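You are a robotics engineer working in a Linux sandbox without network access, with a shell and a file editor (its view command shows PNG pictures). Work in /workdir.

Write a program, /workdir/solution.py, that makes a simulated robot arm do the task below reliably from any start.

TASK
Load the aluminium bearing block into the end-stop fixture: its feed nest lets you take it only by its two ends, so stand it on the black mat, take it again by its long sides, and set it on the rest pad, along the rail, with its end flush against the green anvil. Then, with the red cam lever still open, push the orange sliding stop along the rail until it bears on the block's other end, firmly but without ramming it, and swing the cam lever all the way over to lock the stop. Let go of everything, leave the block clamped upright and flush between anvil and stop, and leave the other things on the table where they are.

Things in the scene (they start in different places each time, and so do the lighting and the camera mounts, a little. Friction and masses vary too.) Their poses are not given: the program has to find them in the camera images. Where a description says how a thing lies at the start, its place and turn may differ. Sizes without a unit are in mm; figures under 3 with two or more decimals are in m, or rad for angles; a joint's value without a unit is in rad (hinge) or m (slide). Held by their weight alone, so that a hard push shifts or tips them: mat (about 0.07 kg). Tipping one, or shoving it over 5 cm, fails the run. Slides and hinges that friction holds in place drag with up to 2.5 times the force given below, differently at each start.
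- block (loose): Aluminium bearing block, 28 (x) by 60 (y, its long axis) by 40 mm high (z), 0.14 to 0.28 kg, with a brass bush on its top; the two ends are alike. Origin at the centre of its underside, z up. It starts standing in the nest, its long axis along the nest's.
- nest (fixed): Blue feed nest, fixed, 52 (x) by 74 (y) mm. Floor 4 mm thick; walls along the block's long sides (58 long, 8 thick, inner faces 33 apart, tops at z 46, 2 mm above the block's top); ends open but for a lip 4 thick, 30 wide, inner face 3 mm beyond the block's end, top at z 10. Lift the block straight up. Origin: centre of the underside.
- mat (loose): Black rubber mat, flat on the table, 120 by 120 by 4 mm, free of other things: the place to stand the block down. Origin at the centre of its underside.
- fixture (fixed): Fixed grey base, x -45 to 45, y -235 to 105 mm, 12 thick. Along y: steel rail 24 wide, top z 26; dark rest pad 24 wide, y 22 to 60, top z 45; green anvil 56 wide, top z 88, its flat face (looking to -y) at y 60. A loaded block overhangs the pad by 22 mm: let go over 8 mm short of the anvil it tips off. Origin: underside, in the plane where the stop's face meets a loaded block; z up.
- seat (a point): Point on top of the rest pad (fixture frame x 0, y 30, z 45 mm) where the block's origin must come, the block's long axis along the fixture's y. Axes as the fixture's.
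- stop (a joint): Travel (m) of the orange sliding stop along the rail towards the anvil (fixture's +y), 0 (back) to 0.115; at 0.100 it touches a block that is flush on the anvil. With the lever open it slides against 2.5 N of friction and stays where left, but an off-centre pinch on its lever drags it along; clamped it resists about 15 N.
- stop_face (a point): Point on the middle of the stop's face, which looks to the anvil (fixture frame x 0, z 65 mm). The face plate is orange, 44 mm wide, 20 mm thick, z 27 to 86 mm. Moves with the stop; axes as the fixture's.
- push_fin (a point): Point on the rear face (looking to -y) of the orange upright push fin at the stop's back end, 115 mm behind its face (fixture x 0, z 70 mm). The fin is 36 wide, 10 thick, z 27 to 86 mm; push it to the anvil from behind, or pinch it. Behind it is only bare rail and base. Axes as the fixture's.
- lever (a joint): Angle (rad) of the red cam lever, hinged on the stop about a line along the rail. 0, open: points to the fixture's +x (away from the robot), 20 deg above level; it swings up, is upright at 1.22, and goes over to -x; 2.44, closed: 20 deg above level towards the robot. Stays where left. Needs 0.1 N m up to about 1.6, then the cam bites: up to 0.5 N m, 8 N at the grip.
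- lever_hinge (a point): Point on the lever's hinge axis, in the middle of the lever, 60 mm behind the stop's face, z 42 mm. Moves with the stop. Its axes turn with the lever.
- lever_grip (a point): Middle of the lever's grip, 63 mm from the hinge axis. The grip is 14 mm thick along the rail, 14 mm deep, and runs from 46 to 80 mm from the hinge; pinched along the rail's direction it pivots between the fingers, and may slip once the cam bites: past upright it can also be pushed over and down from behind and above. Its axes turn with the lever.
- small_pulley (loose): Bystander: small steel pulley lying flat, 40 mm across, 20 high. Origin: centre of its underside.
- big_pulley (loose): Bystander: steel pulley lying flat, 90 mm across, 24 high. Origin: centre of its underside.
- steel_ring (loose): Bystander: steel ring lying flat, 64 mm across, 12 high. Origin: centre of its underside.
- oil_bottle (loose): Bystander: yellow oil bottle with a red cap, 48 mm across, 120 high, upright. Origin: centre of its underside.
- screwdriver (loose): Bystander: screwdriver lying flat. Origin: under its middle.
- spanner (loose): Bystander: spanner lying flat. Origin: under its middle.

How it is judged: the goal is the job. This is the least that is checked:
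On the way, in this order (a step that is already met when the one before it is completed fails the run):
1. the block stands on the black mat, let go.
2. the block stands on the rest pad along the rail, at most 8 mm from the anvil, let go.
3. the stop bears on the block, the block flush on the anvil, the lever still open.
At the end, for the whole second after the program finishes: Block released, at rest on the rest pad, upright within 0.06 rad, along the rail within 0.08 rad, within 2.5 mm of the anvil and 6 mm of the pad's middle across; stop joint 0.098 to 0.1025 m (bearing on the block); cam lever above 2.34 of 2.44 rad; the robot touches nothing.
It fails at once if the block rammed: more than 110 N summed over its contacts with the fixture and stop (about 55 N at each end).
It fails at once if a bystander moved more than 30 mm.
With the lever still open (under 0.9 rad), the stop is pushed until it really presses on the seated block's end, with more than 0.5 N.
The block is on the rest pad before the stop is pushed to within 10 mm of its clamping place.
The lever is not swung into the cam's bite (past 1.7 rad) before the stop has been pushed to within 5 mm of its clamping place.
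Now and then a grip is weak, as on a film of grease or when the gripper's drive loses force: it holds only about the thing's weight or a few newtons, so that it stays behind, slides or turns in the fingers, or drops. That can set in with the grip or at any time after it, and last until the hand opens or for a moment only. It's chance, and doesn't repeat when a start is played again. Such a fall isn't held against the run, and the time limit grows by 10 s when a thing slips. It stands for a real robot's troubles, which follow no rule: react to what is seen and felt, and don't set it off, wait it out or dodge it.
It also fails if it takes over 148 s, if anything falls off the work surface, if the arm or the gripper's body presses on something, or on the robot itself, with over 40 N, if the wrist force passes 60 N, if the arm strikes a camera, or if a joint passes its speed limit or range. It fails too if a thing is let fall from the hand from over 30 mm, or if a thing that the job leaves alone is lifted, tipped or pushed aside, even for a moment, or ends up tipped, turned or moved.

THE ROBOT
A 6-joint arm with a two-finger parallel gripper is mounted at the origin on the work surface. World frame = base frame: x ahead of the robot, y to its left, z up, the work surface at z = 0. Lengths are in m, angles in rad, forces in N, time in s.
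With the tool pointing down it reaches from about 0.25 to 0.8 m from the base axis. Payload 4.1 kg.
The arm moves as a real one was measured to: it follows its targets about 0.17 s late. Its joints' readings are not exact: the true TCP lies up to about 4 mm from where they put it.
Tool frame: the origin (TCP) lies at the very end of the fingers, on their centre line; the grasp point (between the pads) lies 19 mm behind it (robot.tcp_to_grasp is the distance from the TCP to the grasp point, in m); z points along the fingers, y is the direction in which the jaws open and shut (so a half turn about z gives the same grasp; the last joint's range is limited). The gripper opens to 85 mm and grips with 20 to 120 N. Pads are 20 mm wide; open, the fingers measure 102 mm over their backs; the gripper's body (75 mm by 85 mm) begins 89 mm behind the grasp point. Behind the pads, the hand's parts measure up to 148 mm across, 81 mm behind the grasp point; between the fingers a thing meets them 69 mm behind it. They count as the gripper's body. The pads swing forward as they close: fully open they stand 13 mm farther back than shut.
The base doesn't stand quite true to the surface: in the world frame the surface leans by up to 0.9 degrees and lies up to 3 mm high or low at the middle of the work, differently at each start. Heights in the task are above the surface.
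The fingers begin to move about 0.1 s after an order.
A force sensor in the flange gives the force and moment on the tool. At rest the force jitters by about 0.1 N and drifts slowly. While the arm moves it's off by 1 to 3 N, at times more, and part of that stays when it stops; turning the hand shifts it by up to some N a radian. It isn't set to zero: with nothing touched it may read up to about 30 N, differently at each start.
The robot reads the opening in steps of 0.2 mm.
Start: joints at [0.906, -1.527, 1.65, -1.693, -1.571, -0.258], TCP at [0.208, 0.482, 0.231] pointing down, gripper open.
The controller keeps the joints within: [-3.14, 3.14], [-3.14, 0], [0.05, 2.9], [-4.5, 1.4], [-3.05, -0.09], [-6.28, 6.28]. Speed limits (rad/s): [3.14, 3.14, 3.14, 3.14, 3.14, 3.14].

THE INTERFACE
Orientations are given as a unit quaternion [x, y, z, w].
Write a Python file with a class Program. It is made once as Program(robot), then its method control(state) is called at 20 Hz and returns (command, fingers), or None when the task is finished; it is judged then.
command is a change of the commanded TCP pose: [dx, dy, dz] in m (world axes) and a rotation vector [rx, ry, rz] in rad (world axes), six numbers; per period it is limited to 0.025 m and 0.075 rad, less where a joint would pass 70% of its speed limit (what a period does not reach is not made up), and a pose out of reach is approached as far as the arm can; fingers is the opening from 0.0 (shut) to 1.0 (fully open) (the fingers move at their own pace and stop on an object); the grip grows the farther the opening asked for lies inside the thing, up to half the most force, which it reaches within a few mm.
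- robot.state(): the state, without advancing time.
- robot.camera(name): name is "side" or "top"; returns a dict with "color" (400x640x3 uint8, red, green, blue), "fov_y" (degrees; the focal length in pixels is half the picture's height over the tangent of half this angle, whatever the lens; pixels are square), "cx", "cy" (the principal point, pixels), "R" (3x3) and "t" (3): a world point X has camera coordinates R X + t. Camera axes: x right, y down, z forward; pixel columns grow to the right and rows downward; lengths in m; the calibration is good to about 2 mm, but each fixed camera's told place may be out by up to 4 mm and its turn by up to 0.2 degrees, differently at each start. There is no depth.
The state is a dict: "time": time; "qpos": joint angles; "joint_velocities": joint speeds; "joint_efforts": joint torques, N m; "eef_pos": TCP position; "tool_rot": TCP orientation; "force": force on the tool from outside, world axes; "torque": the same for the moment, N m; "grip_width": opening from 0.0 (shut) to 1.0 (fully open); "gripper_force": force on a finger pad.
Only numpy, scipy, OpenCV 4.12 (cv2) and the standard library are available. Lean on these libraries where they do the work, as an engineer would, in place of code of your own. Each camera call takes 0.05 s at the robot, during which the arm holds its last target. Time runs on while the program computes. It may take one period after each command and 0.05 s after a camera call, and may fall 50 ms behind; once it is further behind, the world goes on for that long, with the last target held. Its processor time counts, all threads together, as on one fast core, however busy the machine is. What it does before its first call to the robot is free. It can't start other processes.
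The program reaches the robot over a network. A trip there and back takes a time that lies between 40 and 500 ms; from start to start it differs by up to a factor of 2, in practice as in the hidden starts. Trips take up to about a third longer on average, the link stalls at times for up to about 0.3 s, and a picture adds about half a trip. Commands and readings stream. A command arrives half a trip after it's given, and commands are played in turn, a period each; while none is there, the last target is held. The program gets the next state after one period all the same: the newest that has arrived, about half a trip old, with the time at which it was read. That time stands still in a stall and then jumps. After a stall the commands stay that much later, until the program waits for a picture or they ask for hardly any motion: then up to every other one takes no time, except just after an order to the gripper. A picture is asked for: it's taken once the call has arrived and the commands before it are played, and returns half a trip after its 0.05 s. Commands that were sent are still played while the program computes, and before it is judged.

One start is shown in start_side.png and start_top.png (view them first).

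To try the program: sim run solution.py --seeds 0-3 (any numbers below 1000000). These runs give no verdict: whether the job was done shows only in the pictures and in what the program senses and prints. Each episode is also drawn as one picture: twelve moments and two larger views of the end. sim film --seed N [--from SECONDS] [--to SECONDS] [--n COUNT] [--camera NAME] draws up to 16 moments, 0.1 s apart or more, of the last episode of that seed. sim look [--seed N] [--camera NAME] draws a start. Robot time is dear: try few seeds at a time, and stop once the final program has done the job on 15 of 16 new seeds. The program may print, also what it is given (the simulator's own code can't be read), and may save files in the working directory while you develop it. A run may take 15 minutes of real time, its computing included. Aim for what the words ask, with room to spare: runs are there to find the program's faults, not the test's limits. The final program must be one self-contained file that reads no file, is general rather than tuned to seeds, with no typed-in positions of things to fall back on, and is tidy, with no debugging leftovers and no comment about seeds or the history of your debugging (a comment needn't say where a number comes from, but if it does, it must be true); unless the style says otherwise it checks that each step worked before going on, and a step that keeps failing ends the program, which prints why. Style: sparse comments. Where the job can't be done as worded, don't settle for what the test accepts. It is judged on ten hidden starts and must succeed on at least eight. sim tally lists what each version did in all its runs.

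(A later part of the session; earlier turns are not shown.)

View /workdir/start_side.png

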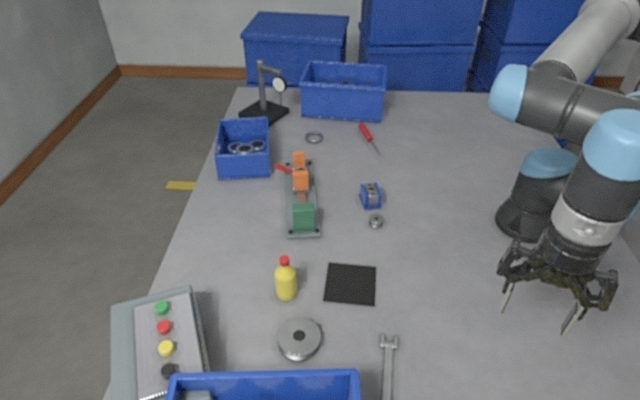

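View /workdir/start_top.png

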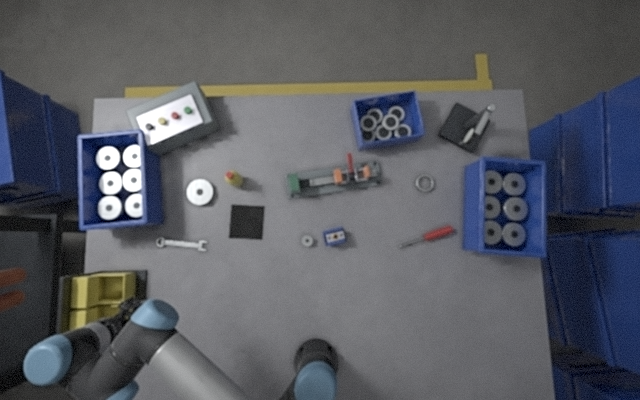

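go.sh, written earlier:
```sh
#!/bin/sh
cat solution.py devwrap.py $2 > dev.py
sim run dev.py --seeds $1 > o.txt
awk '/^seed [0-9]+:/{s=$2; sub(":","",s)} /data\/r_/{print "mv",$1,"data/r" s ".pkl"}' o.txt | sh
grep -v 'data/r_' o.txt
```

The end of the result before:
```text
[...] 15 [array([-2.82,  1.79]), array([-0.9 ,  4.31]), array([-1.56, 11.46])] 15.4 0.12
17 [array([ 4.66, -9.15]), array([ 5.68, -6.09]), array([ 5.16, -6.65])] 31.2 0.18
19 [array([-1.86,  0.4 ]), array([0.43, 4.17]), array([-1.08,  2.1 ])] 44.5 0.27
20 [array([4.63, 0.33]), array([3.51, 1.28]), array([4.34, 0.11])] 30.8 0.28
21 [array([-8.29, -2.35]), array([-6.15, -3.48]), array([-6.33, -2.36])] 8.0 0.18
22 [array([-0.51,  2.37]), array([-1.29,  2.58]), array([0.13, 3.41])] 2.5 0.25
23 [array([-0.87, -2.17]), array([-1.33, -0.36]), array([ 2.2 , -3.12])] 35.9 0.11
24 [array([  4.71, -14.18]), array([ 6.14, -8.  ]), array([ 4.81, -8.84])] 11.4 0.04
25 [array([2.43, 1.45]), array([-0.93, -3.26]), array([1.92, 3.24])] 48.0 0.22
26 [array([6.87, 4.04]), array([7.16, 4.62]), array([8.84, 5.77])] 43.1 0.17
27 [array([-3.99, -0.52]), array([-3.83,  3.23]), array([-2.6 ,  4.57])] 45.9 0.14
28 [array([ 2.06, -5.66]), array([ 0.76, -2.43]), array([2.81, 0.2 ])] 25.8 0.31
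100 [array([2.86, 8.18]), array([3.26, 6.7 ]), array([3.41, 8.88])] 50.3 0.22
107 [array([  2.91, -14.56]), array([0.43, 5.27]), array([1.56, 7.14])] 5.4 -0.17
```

```bash
cd /workdir && cat > t21.py <<'E'
from t7 import *
d,P,H=load(107); top,side=P[0]
def model(p): return placed(fixture_boxes(p[3],0),*on_table(*p[:3]))
st=[MM,MM,.01,MM]
t=fit([top],model,spot_fixture(top),st,("anvil","stop"),.07); print(t*1e3)
ims=[]
for dy in (0,-.007,.007):
  for r in (1,2,3,5):
    s=fit([side],model,t+[0,dy,0,0],st,("anvil","stop"),.07,r); print(dy,r,(s-t)*1e3)
s=fit([side],model,t,st,("anvil","stop"),.07)
for p in (t,s):
    u=side.project(point(on_table(*t[:3]),0,-50,50)).astype(int); k=8;w=60
    im=(cv2.resize(side.rgb[u[1]-w:u[1]+w,u[0]-w//2:u[0]+w//2],None,fx=k,fy=k,interpolation=cv2.INTER_CUBIC)*130).clip(0,255).astype('u1')
    for b in model(p):
        if b.part in('anvil','stop','lever'):
            q=(side.project(b.corners)-(u-[w//2,w])+.5)*k
            for f in FACES: cv2.polylines(im,[q[f].astype(np.int32)],True,(255,255,255),1)
    ims.append(im)
cv2.imwrite('pics/o.png',np.hstack(ims)[...,::-1])
E
python3 t21.py
python3 - <<'E'
import pickle,glob,re,numpy as np
np.set_printoptions(precision=0,suppress=True)
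for fn in sorted(glob.glob('/workdir/data/r[0-9]*.pkl'),key=lambda f:int(re.findall(r'\d+',f)[0])):
    L=pickle.load(open(fn,'rb'))['log']
    g=np.array([s['gripper_force'] for s,_,_ in L]); f=np.array([s['force'] for s,_,_ in L])
    i=np.argmax(g>30); n=f[i-10:i+12]-f[i-20]; print(fn[-8:],n[np.linalg.norm(n,axis=1).argmax()],end=' | ')
E
```

View /workdir/pics/o.png

```text
[617.86 122.14  87.39   5.38]
0 1 [  2.34 -11.47   0.67  13.85]
0 2 [  2.75 -13.27  -0.85  16.17]
0 3 [  2.91 -14.56  -1.23  17.78]
0 5 [  3.08 -16.16  -1.51  19.56]
-0.007 1 [  3.09 -15.6   -1.53  17.2 ]
-0.007 2 [  3.12 -16.24  -1.53  18.77]
-0.007 3 [  3.13 -16.51  -1.57  19.55]
-0.007 5 [  3.14 -16.7   -1.61  20.05]
0.007 1 [ 1.   -6.9   7.5   9.24]
0.007 2 [ 1.78 -4.78  0.65  7.92]
0.007 3 [ 1.45 -0.46  0.3   3.95]
0.007 5 [ 0.79  6.2   0.65 -2.33]
a/r0.pkl [-4.  3. 24.] | a/r1.pkl [ 1. -8. 32.] | a/r2.pkl [-3.  2. 13.] | a/r3.pkl [-3.  2. 14.] | a/r4.pkl [-4.  1. 17.] | a/r5.pkl [-3.  2. 15.] | a/r6.pkl [-2. -0.  9.] | a/r7.pkl [-2. -0. 12.] | a/r8.pkl [-6.  8. 20.] | a/r9.pkl [-3. -1. 11.] | /r10.pkl [-5.  3. 24.] | /r11.pkl [-3.  1. 13.] | /r12.pkl [-2.  1. 12.] | /r14.pkl [-4. -1. 17.] | /r15.pkl [-3. -0. 12.] | /r17.pkl [-3. -2. 16.] | /r19.pkl [-21.  -5.  29.] | /r20.pkl [-2.  2. 11.] | /r21.pkl [-15. -20.  27.] | /r22.pkl [-4.  0. 19.] | /r23.pkl [-4. -2. 17.] | /r24.pkl [-13.  -3.  25.] | /r25.pkl [-2.  2. 12.] | /r26.pkl [-5. -0. 17.] | /r27.pkl [-5. 10. 22.] | /r28.pkl [-5.  1. 25.] | r100.pkl [-13.  27.  39.] | r107.pkl [-6. 13. 37.] |
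```

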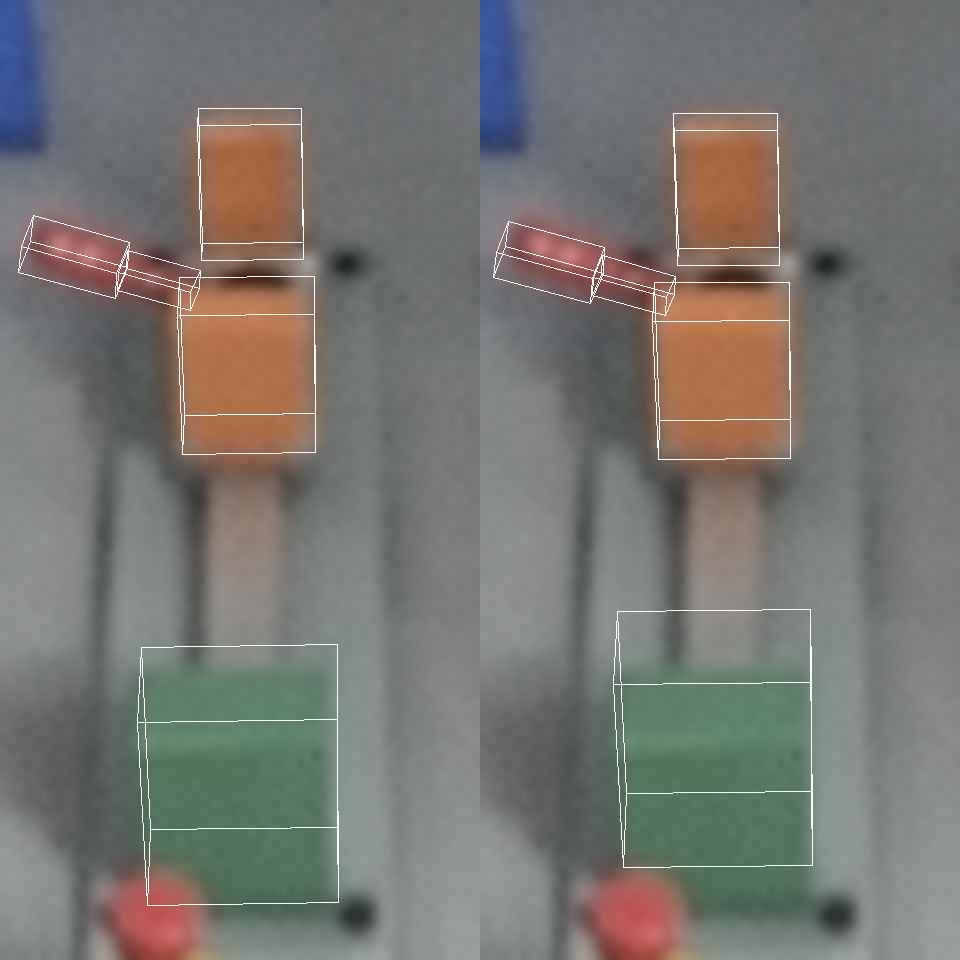

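```bash
cd /workdir && cp solution.py v11.py && python3 - <<'E'
from ed import *
rep("""        side = fit(self.views[1:], model, top, steps, focus, grey_weight)
        if np.linalg.norm((side - top)[:2]) > 0.025 or abs(side[2] - top[2]) > 0.15:
            side = top
        p = top.copy()
        p[:3] += (side - top)[:3] * (0.5, 0, 0.5)  # the side camera confuses y with height
        self.marks.append((p[:2], [at_height(q - p, 0) for q in (top, side)]))
        return on_table(*p[:3]), p[3:]
""","""        top, joints = top[:3], top[3:]
        side = fit(self.views[1:], lambda p: model([*p, *joints]), top, steps[:3], focus, grey_weight, 4)
        if np.linalg.norm((side - top)[:2]) > 0.025 or abs(side[2] - top[2]) > 0.15:
            side = top
        p = top + (side - top) * (0.5, 0, 0.5)  # the side camera confuses y with height
        self.marks.append((p[:2], [at_height(q - p, 0) for q in (top, side)]))
        return on_table(*p), joints
""")
rep("""        zero = yield from arm.settle()
        yield from arm.grip(size, FIRM_GRIP)
        sideways = (arm.state["force"] - zero) @ R[:, 1]
        if abs(sideways) > 8:
            yield from arm.move(arm.p + R[:, 1] * np.clip(sideways / 10, -4, 4) * MM)
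""","""        yield from arm.close_in(size)
        yield from arm.grip(size, FIRM_GRIP)
""")
rep('''    def grip(self, size, force):
''','''    def close_in(self, size):
        """Brings the pads up to a thing in stages, and gives way to the side if it cannot slide between them."""
        zero, jaws = (yield from self.settle()), self.R[:, 1]
        for opening in size + np.array([6, 2.5, -0.3]) * MM:
            yield from self.fingers(opening, 0.04)
            end = self.state["time"] + 1.5
            while self.width > opening + 0.6 * MM and self.state["gripper_force"] < 4 and self.state["time"] < end:
                yield from self.step()
            yield from self.pause(0.1)
            sideways = (self.state["force"] - zero) @ jaws
            if abs(sideways) > 5:
                yield from self.move(self.p + jaws * np.clip(sideways / 5, -5, 5) * MM)
                yield from self.settle()

    def grip(self, size, force):
''')
save()
E
python3 t20.py; python3 - <<'E'
import pickle
d=pickle.load(open('/workdir/data/s0.pkl','rb')); print(type(d), list(d)[:3] if isinstance(d,dict) else len(d))
E
```

```text
0 [array([-6.27, -2.94]), array([-4.43,  2.92]), array([-5.2 , -0.08])] 44.3 0.26
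1 [array([ 4.27, -5.18]), array([ 3.32, -6.81]), array([ 4.57, -3.18])] 14.2 -0.01
2 [array([-0.66,  0.98]), array([0.87, 7.88]), array([0.43, 6.42])] 24.1 0.26
3 [array([-1.05, -0.8 ]), array([-0.36,  5.74]), array([-0.74,  7.02])] 9.7 0.05
4 [array([-1.11, -7.31]), array([-1.33, -7.53]), array([-1.48, -3.42])] 16.5 0.14
5 [array([0.43, 1.21]), array([2.18, 7.41]), array([0.24, 3.5 ])] 24.2 0.24
6 [array([ 0.38, -2.68]), array([ 0.48, -0.22]), array([-0.55,  1.89])] 28.6 0.10
7 [array([ 0.13, -1.71]), array([-0.45,  1.92]), array([0.36, 9.81])] 46.4 0.15
8 [array([-1.61, -5.15]), array([-0.82, -4.97]), array([-1.6 ,  0.53])] 1.1 0.24
9 [array([-3.58,  6.68]), array([-2.32, 10.15]), array([ 0.2 , 11.38])] 41.3 0.25
10 [array([-2.48,  1.78]), array([-0.97,  6.62]), array([-3.1 ,  3.48])] 41.1 0.26
11 [array([ 8.45, -2.02]), array([9.06, 2.49]), array([8.8 , 4.44])] 43.3 0.04
12 [array([ 3.43, -6.13]), array([ 3.34, -6.47]), array([ 2.62, -0.59])] 47.3 0.05
14 [array([ 4.54, -9.67]), array([4.9, 0.6]), array([4.78, 0.2 ])] 8.1 0.23
15 [array([-2.85,  2.33]), array([-0.9 ,  4.31]), array([-1.6 , 11.42])] 15.4 0.13
17 [array([  4.34, -11.59]), array([ 5.66, -8.31]), array([ 5.15, -6.71])] 31.2 0.15
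19 [array([-1.85, -1.63]), array([0.43, 4.22]), array([-1.08,  2.11])] 44.5 0.24
20 [array([ 4.81, -2.76]), array([3.54, 1.28]), array([4.35, 0.12])] 30.8 0.24
21 [array([-8.41, -4.55]), array([-6.31, -3.67]), array([-6.32, -2.37])] 8.0 0.15
22 [array([-0.27, -1.04]), array([-1.3,  2.6]), array([0.13, 3.4 ])] 2.5 0.21
23 [array([-0.69, -4.16]), array([-1.34, -0.38]), array([ 2.2 , -3.12])] 35.9 0.08
24 [array([  4.71, -14.56]), array([ 6.18, -8.23]), array([ 4.82, -8.91])] 11.4 0.03
25 [array([ 1.96, -2.01]), array([-0.93, -3.29]), array([1.92, 3.24])] 48.0 0.17
26 [array([ 7.33, -0.09]), array([7.32, 4.7 ]), array([8.96, 5.8 ])] 43.1 0.12
27 [array([-4.1 , -2.26]), array([-3.86,  3.25]), array([-2.59,  4.57])] 45.9 0.11
28 [array([ 1.9 , -6.86]), array([ 0.75, -2.47]), array([2.81, 0.2 ])] 25.8 0.28
100 [array([2.99, 5.96]), array([3.29, 6.75]), array([3.38, 8.92])] 50.3 0.19
107 [array([1.02, 3.73]), array([0.44, 5.31]), array([1.57, 7.15])] 5.4 0.08
<class 'dict'> ['st', 'top', 'side']
```

```bash
cd /workdir && python3 - <<'E'
from ed import *
rep("""        top, joints = top[:3], top[3:]
        side = fit(self.views[1:], lambda p: model([*p, *joints]), top, steps[:3], focus, grey_weight, 4)
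""","""        side = fit(self.views[1:], model, top, steps, focus, grey_weight)
        top, joints = top[:3], top[3:]
        if np.any(np.abs(side[3:] - joints) > 7 * MM):  # a part is hidden from the side
            side = fit(self.views[1:], lambda p: model([*p, *joints]), top, steps[:3], focus, grey_weight, 4)
        side = side[:3]
""")
save()
E
cat > t22.py <<'E'
from t7 import *
import glob,re
for fn in sorted(glob.glob('data/r[0-9]*.pkl'),key=lambda f:int(re.findall(r'\d+',f)[0])):
    s=int(re.findall(r'\d+',fn)[0]); d,P,H=load(s); top,side=P[0]
    def model(p): return placed(fixture_boxes(p[3],0),*on_table(*p[:3]))
    st=[MM,MM,.01,MM]
    t=fit([top],model,spot_fixture(top),st,("anvil","stop"),.07)
    print(s,'%.1f'%((fit([side],model,t,st,("anvil","stop"),.07)-t)[3]*1e3),end=' | ')
d,P,H=load(107); S=Scene(P[0]); print(); seat=Pose(S.fixture.R,point(S.fixture,*ON_PAD))
print([within(S.fixture,S.held_block(h,point(S.fixture,0,26,90))) for h in H])
S.views=P[-1]; S.travel=.1; print(within(S.fixture,S.find_block([seat],[seat.p]).p)); S.read_lever(); print(S.lever)
E
python3 t22.py
```

```text
0 -3.1 | 1 -1.7 | 2 -0.1 | 3 -2.1 | 4 -3.1 | 5 0.1 | 6 -6.3 | 7 -4.3 | 8 -4.4 | 9 -4.9 | 10 -3.7 | 11 -3.2 | 12 -3.5 | 14 -7.0 | 15 0.6 | 17 -3.6 | 19 -3.8 | 20 -4.7 | 21 -3.4 | 22 -5.3 | 23 -3.1 | 24 -0.5 | 25 -5.0 | 26 -6.1 | 27 -3.0 | 28 -2.2 | 100 -3.4 | 107 17.8 | 
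[array([-1.95, 27.37, 90.  ]), array([-2.2, 30.4, 90. ])]
[-0.34 30.2  65.  ]
2.5041515567445427
```

```bash
cd /workdir && ./go.sh 100,107; python3 lg.py data/r100.pkl 6.5 12 3
```

```text
seed 100: ran (74.18 s, 0.71 s of it while the program computed)
  peaks (forces smoothed over 0.04 s; joint_speed as a share of its limit): {'wrist_N': 37.38, 'joint_speed': 0.49}
  printed:
      0.0 read_lever 50.3 0.220
     10.4 grip 57.5 47.2
     16.9 probe (True, array([424.6,  19.2,  16.7]))
     18.8 read_travel 50.3
     18.8 find_block [424.8  13.9  24. ] fix [-157.7 -101.    24. ] yaw 0.014 up [0. 0. 1.]
     18.8 calibrate [-0.4  5.3  0. ]
     27.6 grip 25.5 44.4
     31.2 held_block [-1.2 25.  90. ]
     31.2 calibrate [0.8 5.4 0. ]
     36.2 probe (True, array([572.6, 166.4,  72.4]))
     38.0 probe (True, array([572.5, 168.7,  72.2]))
     40.1 read_travel 50.5
     40.1 find_block [572.7 157.1  65. ] fix [ 0.6 30.6 65. ] yaw 0.014 up [0. 0. 1.]
     40.1 calibrate [0.2 5.3 0. ]
     40.1 read_lever 50.5 0.223
     51.0 probe (True, array([584. ,  11.7,  68. ]))
     52.6 push_stop [  0.  -58.9  42. ]
     56.0 grip 13.3 11.0
     69.7 probe (True, array([531.9,  69.8,  71.7]))
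     71.1 find_block [572.9 157.   65. ] fix [ 0.8 30.5 65. ] yaw 0.017 up [0. 0. 1.]
     71.1 read_lever 100.0 2.434
     71.1 read_travel 100.9
    clamped: block seen +0.8 mm across and +0.5 mm along from its seat, stop at 0.1009 m, lever at 2.43 rad
seed 107: ran (77.23 s, 0.81 s of it while the program computed)
  peaks (forces smoothed over 0.04 s; joint_speed as a share of its limit): {'wrist_N': 29.06, 'joint_speed': 0.5}
  printed:
      0.0 read_lever 5.4 0.083
     10.4 grip 57.5 46.4
     16.6 probe (True, array([486.2, -73.5,  17.8]))
     18.7 read_travel 5.3
     18.7 find_block [484.8 -77.7  24. ] fix [-150.5 -187.4   24. ] yaw 0.017 up [0. 0. 1.]
     18.7 calibrate [-0.4  4.  -0. ]
     27.5 grip 25.5 44.4
     31.6 held_block [-2.7 27.5 90. ]
     31.6 calibrate [ 2.4  4.3 -0. ]
     35.6 probe (True, array([617.9, 157.5,  72.2]))
     39.8 probe (True, array([617.9, 157.3,  61.6]))
     42.1 read_travel 5.3
     42.1 find_block [617.5 152.3  65. ] fix [ 1.7 30.1 65. ] yaw 0.024 up [0. 0. 1.]
     42.1 calibrate [ 0.6  4.1 -0. ]
     42.1 read_lever 5.3 0.079
     53.7 probe (True, array([629.6,   6.1,  67.9]))
     55.3 push_stop [  0. -59.  42.]
     58.6 grip 13.3 11.9
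     72.6 probe (True, array([577.5,  63.5,  71.9]))
     74.2 find_block [617.5 152.3  65. ] fix [ 1.7 30.1 65. ] yaw 0.020 up [0. 0. 1.]
     74.2 read_lever 100.0 2.492
     74.2 read_travel 100.7
    clamped: block seen +1.7 mm across and +0.1 mm along from its seat, stop at 0.1007 m, lever at 2.49 rad
seed 100 drawn, picture: /workdir/pics/film_72_100.png
seed 107 drawn, picture: /workdir/pics/film_72_107.png
2 run
6.51 [ 416.6 -149.7   17.0] [0.0 0.0 0.0] [0.0 0.0 0.0] [0.0 0.0 0.0] cmd 66.0 w 78.4 F 0.0
6.66 [ 416.6 -149.7   17.0] [-0.0  0.0  0.0] [-0.0 -0.0 -0.1] [ 0.1 -0.0  0.0] cmd 66.0 w 72.6 F 0.0
6.78 [ 416.6 -149.7   17.0] [0.0 0.1 0.0] [-0.2 -0.3  0.1] [0.1 0.1 0.0] cmd 66.0 w 67.4 F 0.0
6.95 [ 416.6 -149.7   17.0] [0.0 0.0 0.0] [-0.4  0.3  0.3] [ 1.4  0.3 -0.0] cmd 64.0 w 65.9 F 0.2
7.05 [ 416.6 -149.7   17.0] [0.0 0.0 0.0] [-0.4  0.2  0.3] [ 1.5  0.4 -0.1] cmd 62.5 w 65.9 F 0.2
7.23 [ 416.6 -149.7   17.0] [0.0 0.0 0.0] [-0.4  0.2  0.4] [ 1.5  0.4 -0.1] cmd 62.5 w 65.9 F 0.2
7.41 [ 416.6 -149.7   17.0] [0.0 0.0 0.0] [-0.4  0.3  0.4] [1.5 0.4 0.1] cmd 62.5 w 65.9 F 0.2
7.57 [ 416.6 -149.7   17.0] [ 0.1  0.5 -0.0] [-2.6 12.8 13.0] [40.4  8.7  0.9] cmd 62.5 w 63.1 F 6.4
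7.71 [ 416.5 -148.8   17.0] [ 0.2 -0.1  0.0] [-2.9  9.5  9.7] [30.9  7.8  0.7] cmd 62.5 w 62.5 F 5.0
7.87 [ 416.4 -147.8   17.0] [ 0.3 -1.1  0.0] [-2.9  9.4  9.6] [30.7  7.7  0.7] cmd 62.5 w 62.5 F 5.0
8.01 [ 416.4 -147.8   17.0] [ 0.3 -1.1  0.0] [-3.0  9.5  9.6] [30.8  7.8  0.7] cmd 62.5 w 62.5 F 5.0
8.17 [ 416.4 -147.8   17.0] [ 0.3 -1.1  0.0] [-2.8  9.3  9.7] [30.7  7.7  0.8] cmd 62.5 w 62.5 F 5.0
8.31 [ 416.4 -147.8   17.0] [ 0.2 -0.7  0.1] [-0.8  3.9  4.5] [12.7  2.3  0.2] cmd 62.5 w 62.5 F 2.0
8.42 [ 416.4 -147.8   17.0] [ 0.1 -0.4  0.0] [-0.0  0.0 -0.2] [ 0.2  0.1 -0.1] cmd 62.5 w 62.5 F 0.0
8.56 [ 416.4 -147.8   17.0] [ 0.0 -0.1  0.0] [-0.3 -0.3 -0.3] [0.1 0.0 0.0] cmd 60.5 w 62.5 F 0.0
8.74 [ 416.4 -147.8   17.0] [ 0.0 -0.0  0.0] [-0.2 -0.4 -0.2] [0.0 0.1 0.0] cmd 59.7 w 62.5 F 0.0
8.86 [ 416.4 -147.8   17.0] [0.0 0.0 0.0] [-0.1 -0.5 -0.3] [-0.0  0.1  0.0] cmd 59.7 w 62.5 F 0.0
9.04 [ 416.4 -147.8   17.0] [0.0 0.0 0.0] [-0.2 -0.4 -0.1] [ 0.1  0.0 -0.1] cmd 59.7 w 62.5 F 0.0
9.21 [ 416.4 -147.8   17.0] [ 0.0  0.3 -0.0] [-1.3  6.6  6.9] [22.7  4.3  0.4] cmd 59.7 w 60.3 F 3.6
9.37 [ 416.3 -147.2   17.0] [ 0.1 -0.0  0.0] [-1.3  5.7  5.7] [19.1  4.8  0.6] cmd 59.7 w 59.7 F 3.1
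9.50 [ 416.3 -146.6   17.0] [ 0.2 -0.6  0.0] [-1.7  5.9  5.5] [19.1  4.7  0.5] cmd 59.7 w 59.7 F 3.1
9.65 [ 416.3 -146.6   17.0] [ 0.2 -0.6  0.0] [-1.6  5.9  5.7] [19.0  4.8  0.5] cmd 56.7 w 59.7 F 3.1
9.78 [ 416.3 -146.6   17.0] [ 0.2 -0.6  0.0] [-1.7  5.9  5.8] [19.1  4.8  0.6] cmd 56.6 w 59.7 F 3.1
9.96 [ 416.3 -146.6   17.0] [ 0.1 -0.4  0.0] [-0.7  1.9  2.4] [7.0 0.9 0.3] cmd 56.6 w 59.7 F 1.9
10.10 [ 416.3 -146.6   17.0] [ 0.1 -0.2  0.1] [ 0.1 -0.9 -0.4] [-1.0 -0.3 -0.1] cmd 56.6 w 59.7 F 1.6
10.26 [ 416.3 -146.6   17.0] [ 0.4 -0.3  0.6] [-4.3  1.2 15.2] [ 8.1 11.8  0.3] cmd 56.6 w 57.5 F 46.4
10.40 [ 416.3 -146.6   17.0] [ 0.4 -0.3  0.6] [-3.8  1.2 13.7] [ 6.9 10.1  0.4] cmd 56.6 w 57.5 F 47.2
10.53 [ 416.3 -146.6   22.4] [ 0.4 -0.3 -4.8] [-3.7  1.0 13.9] [ 6.9 10.2  0.3] cmd 56.6 w 57.5 F 47.2
10.71 [ 416.3 -146.6   35.9] [  0.4  -0.3 -18.2] [-3.7  1.3 13.7] [ 6.9 10.3  0.4] cmd 56.6 w 57.5 F 47.2
10.86 [ 416.3 -146.6   52.9] [  0.4  -0.3 -35.3] [-3.7  0.9 13.6] [ 6.8 10.2  0.3] cmd 56.6 w 57.5 F 47.2
10.99 [ 416.3 -146.6   69.2] [  0.4  -0.3 -51.6] [-1.6 -0.1  8.6] [3.0 4.4 0.3] cmd 56.6 w 57.5 F 47.0
11.17 [ 416.3 -146.6   80.5] [ -0.2   0.2 -59.3] [ 0.1  0.2 -3.6] [ 0.1  0.2 -0.0] cmd 56.6 w 57.5 F 46.9
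11.28 [ 416.3 -145.4   83.0] [ -0.2  -1.1 -54.5] [-0.0  0.2 -3.5] [0.1 0.2 0.1] cmd 56.6 w 57.5 F 46.9
11.46 [ 417.2 -129.4   83.0] [ -0.9 -17.2 -36.2] [ 0.5  0.1 -3.1] [-0.0  0.2  0.0] cmd 56.6 w 57.5 F 46.9
11.59 [418.6 -99.9  83.0] [ -2.3 -46.7 -21.7] [-0.0 -0.0 -3.0] [ 0.1  0.1 -0.1] cmd 56.6 w 57.5 F 46.9
11.75 [420.5 -63.7  83.0] [ -4.1 -82.9  -7.8] [ 0.3  0.2 -2.5] [ 0.1  0.2 -0.0] cmd 56.6 w 57.5 F 46.9
11.92 [422.3 -27.5  83.0] [  -5.9 -117.5   -1.5] [ 0.1 -1.2 -3.0] [-1.3  0.2  0.1] cmd 56.6 w 57.5 F 46.9
```

```bash
cd /workdir && python3 lg.py data/r100.pkl 31 39.5 3; sim tally | tail -1
```

```text
31.04 [572.1 157.7  87.4] [-0.2 -0.7 -0.2] [0.0 0.0 0.0] [0.0 0.0 0.0] cmd 24.6 w 25.5 F 43.6
31.21 [572.1 157.7  87.4] [-0.2 -0.1 -0.2] [ 0.4 -0.1 -0.1] [-0.1 -0.1  0.1] cmd 24.6 w 25.5 F 43.6
32.02 [573.2 157.8  87.4] [-1.3 -0.1 -0.2] [ 0.3 -0.1  0.2] [-0.1 -0.0  0.1] cmd 27.5 w 25.5 F 43.6
32.17 [573.2 157.8  85.5] [-1.3 -0.1  1.7] [ 0.3 -0.2  0.1] [-0.2 -0.0  0.0] cmd 27.5 w 25.5 F 43.6
32.33 [573.2 157.8  78.7] [-1.3 -0.1  8.5] [0.2 0.3 0.0] [-0.1 -0.1  0.1] cmd 27.5 w 25.5 F 43.6
32.46 [573.2 157.8  72.9] [-1.3 -0.1 14.3] [-0.0 -0.2 -0.2] [-0.1  0.1  0.1] cmd 27.5 w 25.5 F 43.6
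32.62 [573.2 157.8  72.4] [-0.6 -0.0 14.8] [0.4 0.3 0.3] [-0.1 -0.0  0.1] cmd 27.5 w 27.3 F 12.2
32.76 [573.2 157.8  72.4] [-0.2 -0.0 14.2] [0.0 0.4 0.6] [-0.0  0.0  0.0] cmd 27.5 w 27.5 F 8.0
32.92 [573.2 157.8  72.4] [-0.1 -0.0  9.6] [-0.5  0.4  0.6] [-0.0  0.1  0.1] cmd 27.5 w 27.5 F 8.0
33.08 [573.2 157.8  72.4] [-0.2 -0.0  3.0] [-0.1  0.8 -0.0] [ 0.0 -0.0 -0.1] cmd 27.5 w 27.5 F 8.0
33.22 [573.2 157.8  72.4] [-0.2 -0.0  0.5] [ 0.3  0.6 -0.1] [-0.1 -0.0  0.1] cmd 27.5 w 27.5 F 8.0
33.38 [573.2 157.8  72.4] [-0.2 -0.0 -0.1] [0.3 0.6 0.2] [-0.0 -0.1  0.1] cmd 27.5 w 27.5 F 8.0
33.53 [573.2 157.8  72.4] [-0.2 -0.0 -0.2] [-0.1  0.8  0.3] [-0.1 -0.1  0.1] cmd 24.6 w 27.5 F 8.0
33.68 [573.2 158.5  72.4] [-0.1 -0.7 -0.2] [0.0 0.6 0.3] [-0.0 -0.1  0.0] cmd 24.6 w 27.5 F 8.0
33.83 [573.1 159.6  72.4] [-0.0 -1.7 -0.2] [0.0 0.6 0.3] [0.1 0.0 0.1] cmd 24.6 w 27.5 F 8.0
33.97 [573.0 160.6  72.4] [ 0.1 -2.8 -0.2] [-0.0  0.4  0.4] [-0.0  0.0  0.1] cmd 24.6 w 27.5 F 8.0
34.13 [573.0 160.8  72.4] [ 0.1 -3.0 -0.2] [0.2 0.3 0.4] [-0.1 -0.0  0.1] cmd 24.6 w 25.5 F 43.6
34.28 [573.0 161.2  72.4] [ 0.1 -3.0 -0.2] [0.2 0.7 0.5] [-0.1 -0.1 -0.1] cmd 24.6 w 25.5 F 43.5
34.38 [572.9 161.7  72.4] [ 0.1 -3.0 -0.2] [-0.1  0.1  0.4] [0.0 0.1 0.0] cmd 24.6 w 26.1 F 35.1
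34.58 [572.9 162.7  72.4] [ 0.1 -2.6 -0.2] [0.0 0.5 0.4] [0.0 0.0 0.1] cmd 24.6 w 26.3 F 24.3
34.73 [572.8 163.7  72.4] [ 0.1 -3.0 -0.1] [0.0 0.1 1.0] [-0.6  0.1  0.1] cmd 24.6 w 26.3 F 22.2
34.87 [572.8 164.1  72.4] [ 0.2 -3.0 -0.1] [0.0 0.0 1.4] [-1.0  0.1  0.1] cmd 24.6 w 25.9 F 27.7
35.01 [572.7 164.5  72.4] [ 0.2 -3.0 -0.1] [ 0.2 -0.3  1.5] [-1.0 -0.0  0.2] cmd 24.6 w 25.9 F 27.7
35.17 [572.7 165.2  72.4] [ 0.2 -3.0 -0.1] [ 0.7 -0.3  1.4] [-1.1 -0.0  0.0] cmd 24.6 w 25.9 F 27.7
35.32 [572.6 166.1  72.4] [ 0.2 -3.0 -0.1] [ 0.4 -0.1  1.9] [-1.0  0.0  0.1] cmd 24.6 w 25.9 F 27.7
35.46 [572.6 166.5  72.4] [ 0.2 -3.0 -0.1] [-0.1 -2.3  2.3] [-7.7  0.4  0.4] cmd 24.6 w 25.9 F 27.7
35.60 [572.5 167.0  72.4] [ 0.2 -3.0 -0.0] [ 0.1 -2.4  2.6] [-7.9  0.7  0.5] cmd 24.6 w 25.9 F 27.8
35.74 [572.5 167.5  72.4] [ 0.2 -3.0  0.0] [ 0.1 -2.3  2.6] [-8.1  0.8  0.5] cmd 24.6 w 25.9 F 27.8
35.94 [572.4 168.5  72.4] [ 0.2 -3.0  0.0] [ 0.4 -2.7  2.5] [-8.1  0.7  0.4] cmd 24.6 w 25.9 F 27.8
36.08 [572.4 169.1  72.4] [ 0.2 -3.0  0.0] [-0.1 -2.6  3.0] [-8.2  0.7  0.4] cmd 24.6 w 25.9 F 27.8
36.22 [572.4 169.3  72.4] [ 0.2 -2.8  0.0] [ 0.3 -2.8  2.9] [-8.1  0.5  0.5] cmd 24.6 w 25.9 F 27.8
36.38 [572.4 169.3  72.4] [ 0.2 -2.2  0.0] [ 0.1 -2.6  2.8] [-8.1  0.4  0.4] cmd 24.6 w 25.9 F 27.8
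36.52 [572.4 169.3  72.4] [ 0.1 -1.4  0.0] [ 0.6 -2.5  2.9] [-8.1  0.3  0.5] cmd 24.6 w 25.9 F 27.7
36.64 [572.4 169.3  72.4] [ 0.1 -0.8  0.0] [ 0.5 -2.5  2.8] [-8.2  0.2  0.5] cmd 24.6 w 25.9 F 27.7
36.78 [572.4 169.3  72.4] [ 0.1 -0.5  0.0] [ 0.3 -2.8  2.8] [-8.1 -0.0  0.4] cmd 24.6 w 25.9 F 27.7
36.98 [572.4 168.7  72.4] [0.0 0.2 0.0] [ 0.4 -2.9  2.8] [-8.4  0.0  0.5] cmd 24.6 w 25.9 F 27.7
37.12 [572.4 168.7  72.4] [0.0 0.2 0.0] [ 0.2 -2.9  2.9] [-8.4  0.0  0.5] cmd 24.6 w 25.9 F 27.7
37.29 [572.4 168.7  72.4] [0.0 0.2 0.0] [ 0.2 -3.0  2.9] [-8.5  0.1  0.5] cmd 27.5 w 25.9 F 27.7
37.42 [572.4 168.7  70.7] [0.1 0.1 1.7] [ 0.5 -2.0  2.8] [-6.1 -0.3  0.4] cmd 27.5 w 25.9 F 27.7
37.58 [572.4 168.7  69.6] [ 0.1 -0.0  2.8] [ 0.4 -0.5  2.5] [-1.4 -0.7  0.3] cmd 27.5 w 25.9 F 27.7
37.74 [572.4 168.7  68.4] [ 0.0 -0.0  4.0] [ 0.4 -0.0  2.5] [-0.5 -0.9  0.1] cmd 27.5 w 25.9 F 27.7
37.88 [572.4 168.7  68.3] [-0.1 -0.0  4.0] [-0.6 -0.5  2.7] [-1.1  1.8  0.1] cmd 27.5 w 27.5 F 5.5
38.04 [572.4 168.7  68.2] [ 0.4 -0.0  3.7] [-2.5  0.0 14.9] [-1.7  9.4  0.4] cmd 30.5 w 27.5 F 6.6
38.12 [572.4 168.7  68.2] [0.6 0.0 3.4] [-2.9 -0.1 16.4] [-1.4 10.0  0.1] cmd 46.5 w 27.5 F 6.8
38.33 [572.4 168.7  68.2] [0.6 0.1 1.9] [-3.2  0.0 16.8] [-0.8 10.3  0.3] cmd 50.0 w 27.5 F 7.1
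38.42 [572.4 168.7  68.2] [0.6 0.1 1.5] [-3.3  0.0 17.0] [-0.9 10.7  0.3] cmd 50.0 w 27.5 F 7.2
38.63 [572.4 168.7  85.9] [  0.0   0.0 -17.5] [0.1 0.7 2.2] [ 0.1 -0.0  0.1] cmd 50.0 w 30.4 F 0.0
38.75 [572.4 168.7 121.2] [ -0.0   0.0 -53.0] [0.1 0.6 2.6] [ 0.1 -0.0  0.1] cmd 50.0 w 39.8 F 0.0
38.91 [572.4 168.7 147.7] [ -0.0   0.0 -79.5] [0.2 0.6 2.7] [0.0 0.1 0.1] cmd 50.0 w 49.7 F 0.0
39.07 [564.7 168.7 150.8] [  7.7   0.0 -82.5] [0.3 0.6 2.6] [-0.1 -0.0  0.1] cmd 50.0 w 50.1 F 0.0
39.23 [529.1 168.7 154.3] [ 43.1  -0.0 -83.8] [0.0 0.8 0.6] [-0.1 -0.0  0.0] cmd 50.0 w 50.1 F 0.0
39.35 [474.2 168.7 159.7] [ 98.1  -0.0 -75.2] [0.2 0.5 1.0] [-0.1 -0.0 -0.0] cmd 50.0 w 50.1 F 0.0
The program as it stands hasn't run.
```

```bash
cd /workdir && python3 - <<'E'
import ast,re,collections
s=open('solution.py').read(); t=ast.parse(s)
print(max(map(len,s.splitlines())),len(s.splitlines()))
w=collections.Counter(re.findall(r'[A-Za-z_]\w*',s))
names={n.name for n in ast.walk(t) if isinstance(n,(ast.FunctionDef,ast.ClassDef))}|{n.id for n in ast.walk(t) if isinstance(n,ast.Name) and isinstance(n.ctx,ast.Store)}|{n.attr for n in ast.walk(t) if isinstance(n,ast.Attribute) and isinstance(n.ctx,ast.Store)}
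print([n for n in names if w[n]<2]); print(re.findall(r'.*(?:seed|debug|open\(|pickle).*',s))
E
md5sum solution.py; sim run solution.py --seeds 200-207
```

```text
120 1079
['Program', 'control']
[]
ce2ce97ac2c34e940975d9a0231b2da1  solution.py
seed 200: ran (99.89 s, 0.58 s of it while the program computed)
  peaks (forces smoothed over 0.04 s; joint_speed as a share of its limit): {'wrist_N': 25.53, 'joint_speed': 0.48}
  printed:
    setback at 11 s: the grip was lost
    setback at 22 s: the grip was lost
    clamped: block seen -0.8 mm across and +0.4 mm along from its seat, stop at 0.1008 m, lever at 2.44 rad
seed 201: ran (73.84 s, 0.38 s of it while the program computed)
  peaks (forces smoothed over 0.04 s; joint_speed as a share of its limit): {'wrist_N': 33.77, 'joint_speed': 0.41}
  printed:
    clamped: block seen +0.3 mm across and -0.3 mm along from its seat, stop at 0.1001 m, lever at 2.46 rad
seed 202: ran (76.08 s, 0.33 s of it while the program computed)
  peaks (forces smoothed over 0.04 s; joint_speed as a share of its limit): {'wrist_N': 31.1, 'joint_speed': 0.43}
  printed:
    clamped: block seen +1.1 mm across and -0.1 mm along from its seat, stop at 0.0997 m, lever at 2.44 rad
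seed 203: ran (73.22 s, 0.53 s of it while the program computed)
  peaks (forces smoothed over 0.04 s; joint_speed as a share of its limit): {'wrist_N': 23.47, 'joint_speed': 0.51}
  printed:
    clamped: block seen +0.3 mm across and -0.1 mm along from its seat, stop at 0.0997 m, lever at 2.40 rad
seed 204: ran (77.31 s, 0.56 s of it while the program computed)
  peaks (forces smoothed over 0.04 s; joint_speed as a share of its limit): {'wrist_N': 26.19, 'joint_speed': 0.44}
  printed:
    clamped: block seen +1.0 mm across and -0.1 mm along from its seat, stop at 0.0992 m, lever at 2.45 rad
seed 205: ran (81.82 s, 0.62 s of it while the program computed)
  peaks (forces smoothed over 0.04 s; joint_speed as a share of its limit): {'wrist_N': 35.14, 'joint_speed': 0.49}
  printed:
    clamped: block seen +0.7 mm across and +0.4 mm along from its seat, stop at 0.1004 m, lever at 2.47 rad
seed 206: ran (71.98 s, 0.42 s of it while the program computed)
  peaks (forces smoothed over 0.04 s; joint_speed as a share of its limit): {'wrist_N': 28.73, 'joint_speed': 0.43}
  printed:
    clamped: block seen +2.6 mm across and +0.7 mm along from its seat, stop at 0.1011 m, lever at 2.44 rad
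seed 207: ran (74.31 s, 0.54 s of it while the program computed)
  peaks (forces smoothed over 0.04 s; joint_speed as a share of its limit): {'wrist_N': 25.89, 'joint_speed': 0.43}
  printed:
    clamped: block seen +1.5 mm across and +0.8 mm along from its seat, stop at 0.1004 m, lever at 2.38 rad
seed 200 drawn, picture: /workdir/pics/film_80_200.png
seed 201 drawn, picture: /workdir/pics/film_80_201.png
seed 202 drawn, picture: /workdir/pics/film_80_202.png
seed 203 drawn, picture: /workdir/pics/film_80_203.png
seed 204 drawn, picture: /workdir/pics/film_80_204.png
seed 205 drawn, picture: /workdir/pics/film_80_205.png
seed 206 drawn, picture: /workdir/pics/film_80_206.png
seed 207 drawn, picture: /workdir/pics/film_80_207.png
8 run
```

```bash
cd /workdir && sim run solution.py --seeds 208-215 | grep -v drawn; sim tally | tail -2
python3 - <<'E'
import cv2,glob,numpy as np
for a,name in ((200,'a'),(208,'b')):
    t=[]
    for s in range(a,a+8):
        im=cv2.imread(sorted(glob.glob(f'/workdir/pics/film_*_{s}.png'))[-1]); c=im[675:,600:][130:400,130:480]
        c=cv2.resize(c,None,fx=1.45,fy=1.45,interpolation=cv2.INTER_CUBIC); cv2.putText(c,str(s),(5,20),0,.7,(0,255,255),2); t.append(c)
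    cv2.imwrite(f'/workdir/pics/end_{name}.png',np.vstack([np.hstack(t[:4]),np.hstack(t[4:])]))
E
```

View /workdir/pics/end_a.png

View /workdir/pics/end_b.png

```text
seed 208: ran (70.84 s, 0.44 s of it while the program computed)
  peaks (forces smoothed over 0.04 s; joint_speed as a share of its limit): {'wrist_N': 35.52, 'joint_speed': 0.65}
  printed:
    clamped: block seen +1.7 mm across and -0.3 mm along from its seat, stop at 0.1007 m, lever at 2.45 rad
seed 209: ran (83.42 s, 0.44 s of it while the program computed)
  peaks (forces smoothed over 0.04 s; joint_speed as a share of its limit): {'wrist_N': 28.47, 'joint_speed': 0.46}
  printed:
    clamped: block seen +1.7 mm across and +1.5 mm along from its seat, stop at 0.1013 m, lever at 2.41 rad
seed 210: ran (73.08 s, 0.45 s of it while the program computed)
  peaks (forces smoothed over 0.04 s; joint_speed as a share of its limit): {'wrist_N': 30.11, 'joint_speed': 0.5}
  printed:
    clamped: block seen +2.0 mm across and +0.8 mm along from its seat, stop at 0.1005 m, lever at 2.48 rad
seed 211: ran (77.07 s, 0.61 s of it while the program computed)
  peaks (forces smoothed over 0.04 s; joint_speed as a share of its limit): {'wrist_N': 34.14, 'joint_speed': 0.46}
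  printed:
    clamped: block seen -0.1 mm across and -0.8 mm along from its seat, stop at 0.1015 m, lever at 2.44 rad
seed 212: ran (69.09 s, 0.64 s of it while the program computed)
  peaks (forces smoothed over 0.04 s; joint_speed as a share of its limit): {'wrist_N': 25.78, 'joint_speed': 0.46}
  printed:
    clamped: block seen -1.9 mm across and -1.1 mm along from its seat, stop at 0.1003 m, lever at 2.44 rad
seed 213: ran (71.31 s, 0.43 s of it while the program computed)
  peaks (forces smoothed over 0.04 s; joint_speed as a share of its limit): {'wrist_N': 23.27, 'joint_speed': 0.48}
  printed:
    clamped: block seen +0.3 mm across and +0.5 mm along from its seat, stop at 0.1004 m, lever at 2.43 rad
seed 214: ran (81.18 s, 0.37 s of it while the program computed)
  peaks (forces smoothed over 0.04 s; joint_speed as a share of its limit): {'wrist_N': 33.59, 'joint_speed': 0.44}
  printed:
    clamped: block seen -0.2 mm across and -1.1 mm along from its seat, stop at 0.0987 m, lever at 2.47 rad
seed 215: ran (72.77 s, 0.4 s of it while the program computed)
  peaks (forces smoothed over 0.04 s; joint_speed as a share of its limit): {'wrist_N': 32.89, 'joint_speed': 0.5}
  printed:
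    clamped: block seen -0.6 mm across and -0.6 mm along from its seat, stop at 0.1003 m, lever at 2.45 rad
8 run
version 13, dev.py: 2 runs, on seeds 100,107; peak wrist force 37 N, highest fall 0 mm, largest shift of a thing to be left alone 0 mm
version 14, solution.py as it stands: 16 runs, on seeds 200-215; peak wrist force 36 N, highest fall 0 mm, largest shift of a thing to be left alone 0 mm
```

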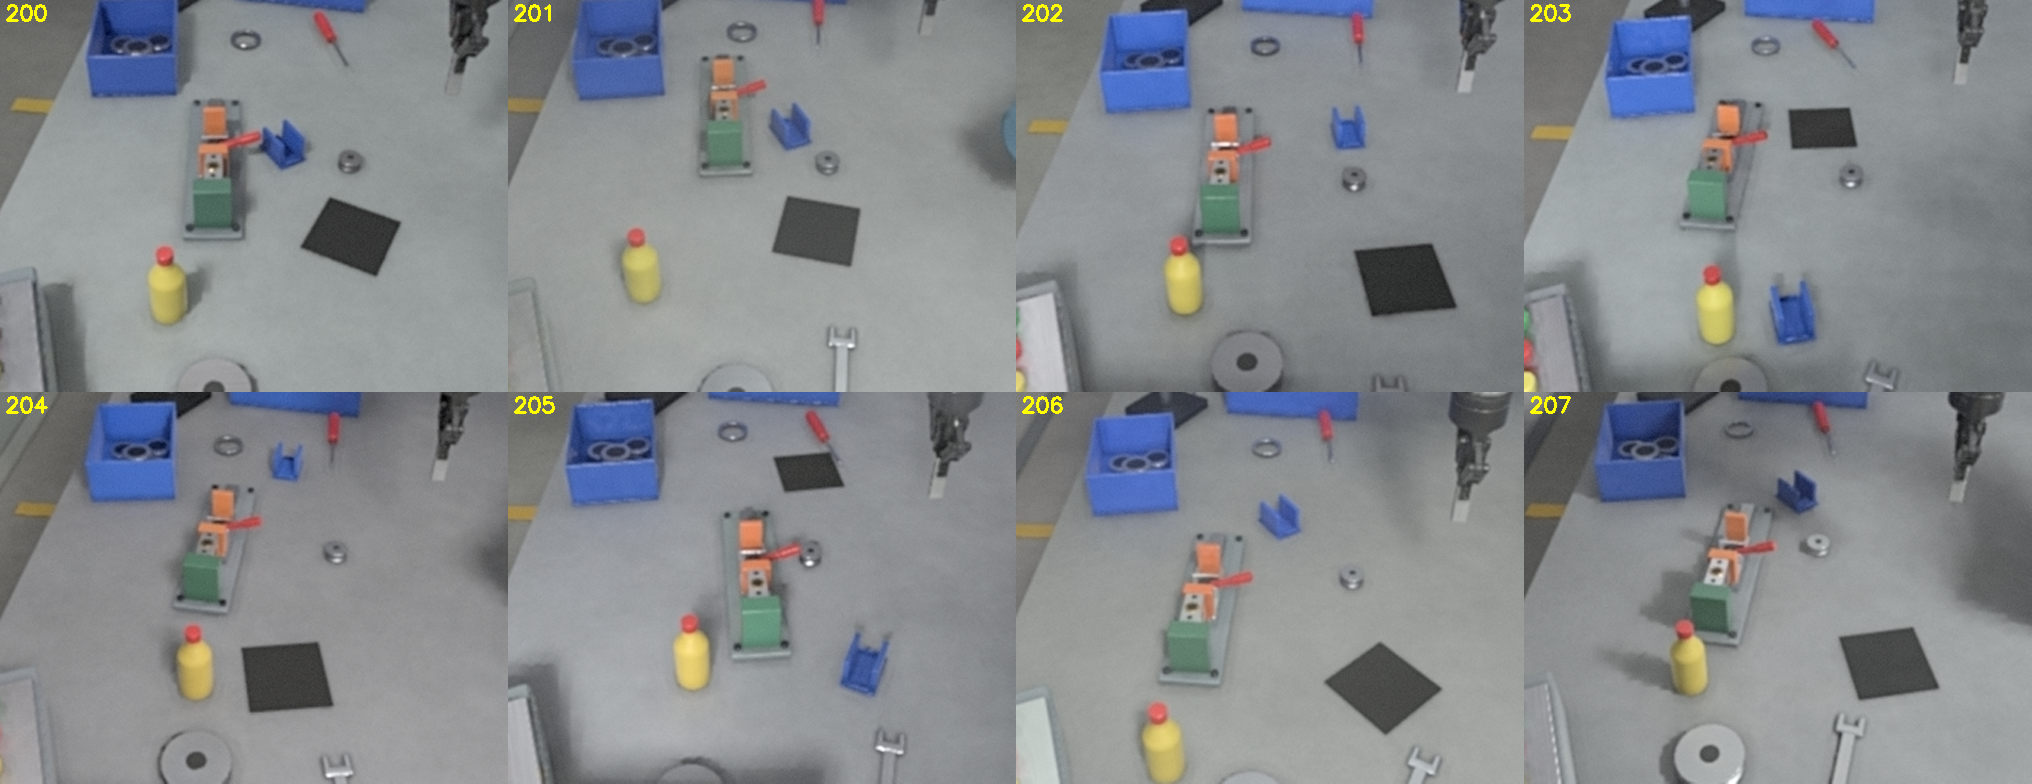

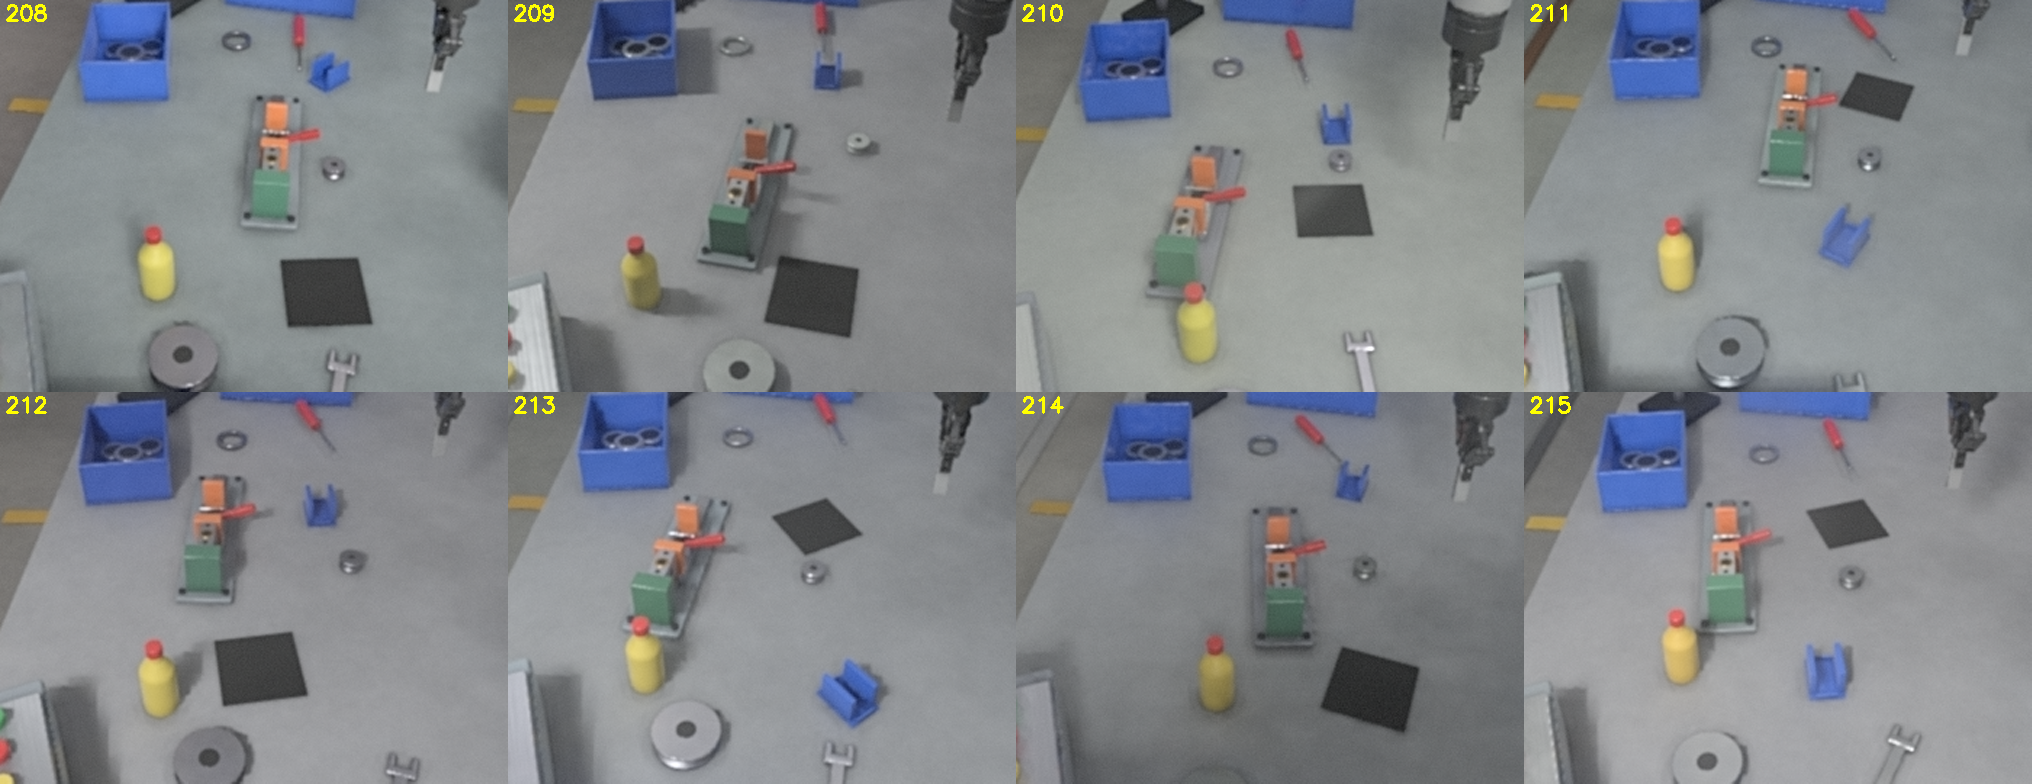

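```bash
cd /workdir && sim film --seed 200 --from 9 --to 39 --n 16 --camera side; cp "$(ls -t pics/*.png | head -1)" pics/o.png; md5sum solution.py
```

View /workdir/pics/o.png

```text
picture: /workdir/pics/part_5_200.png
ce2ce97ac2c34e940975d9a0231b2da1  solution.py
```

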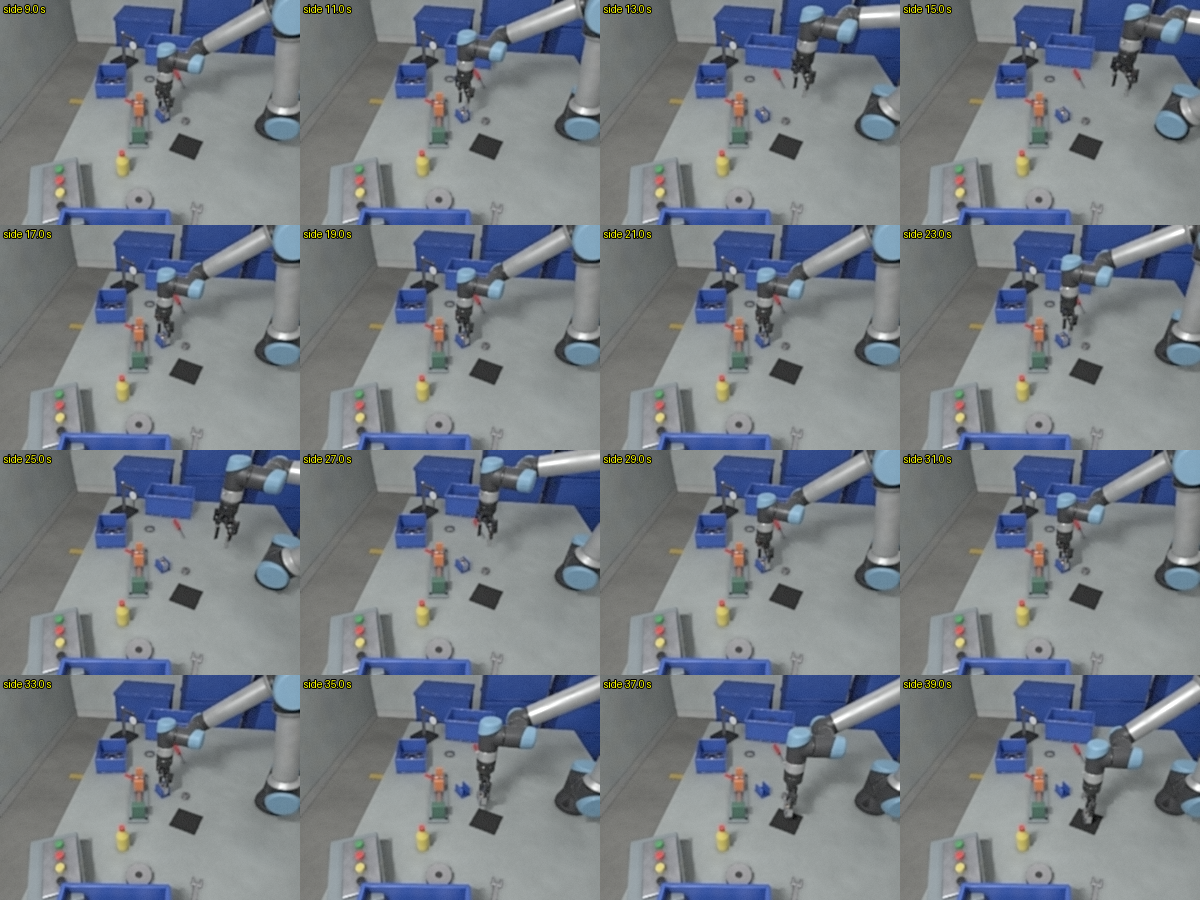

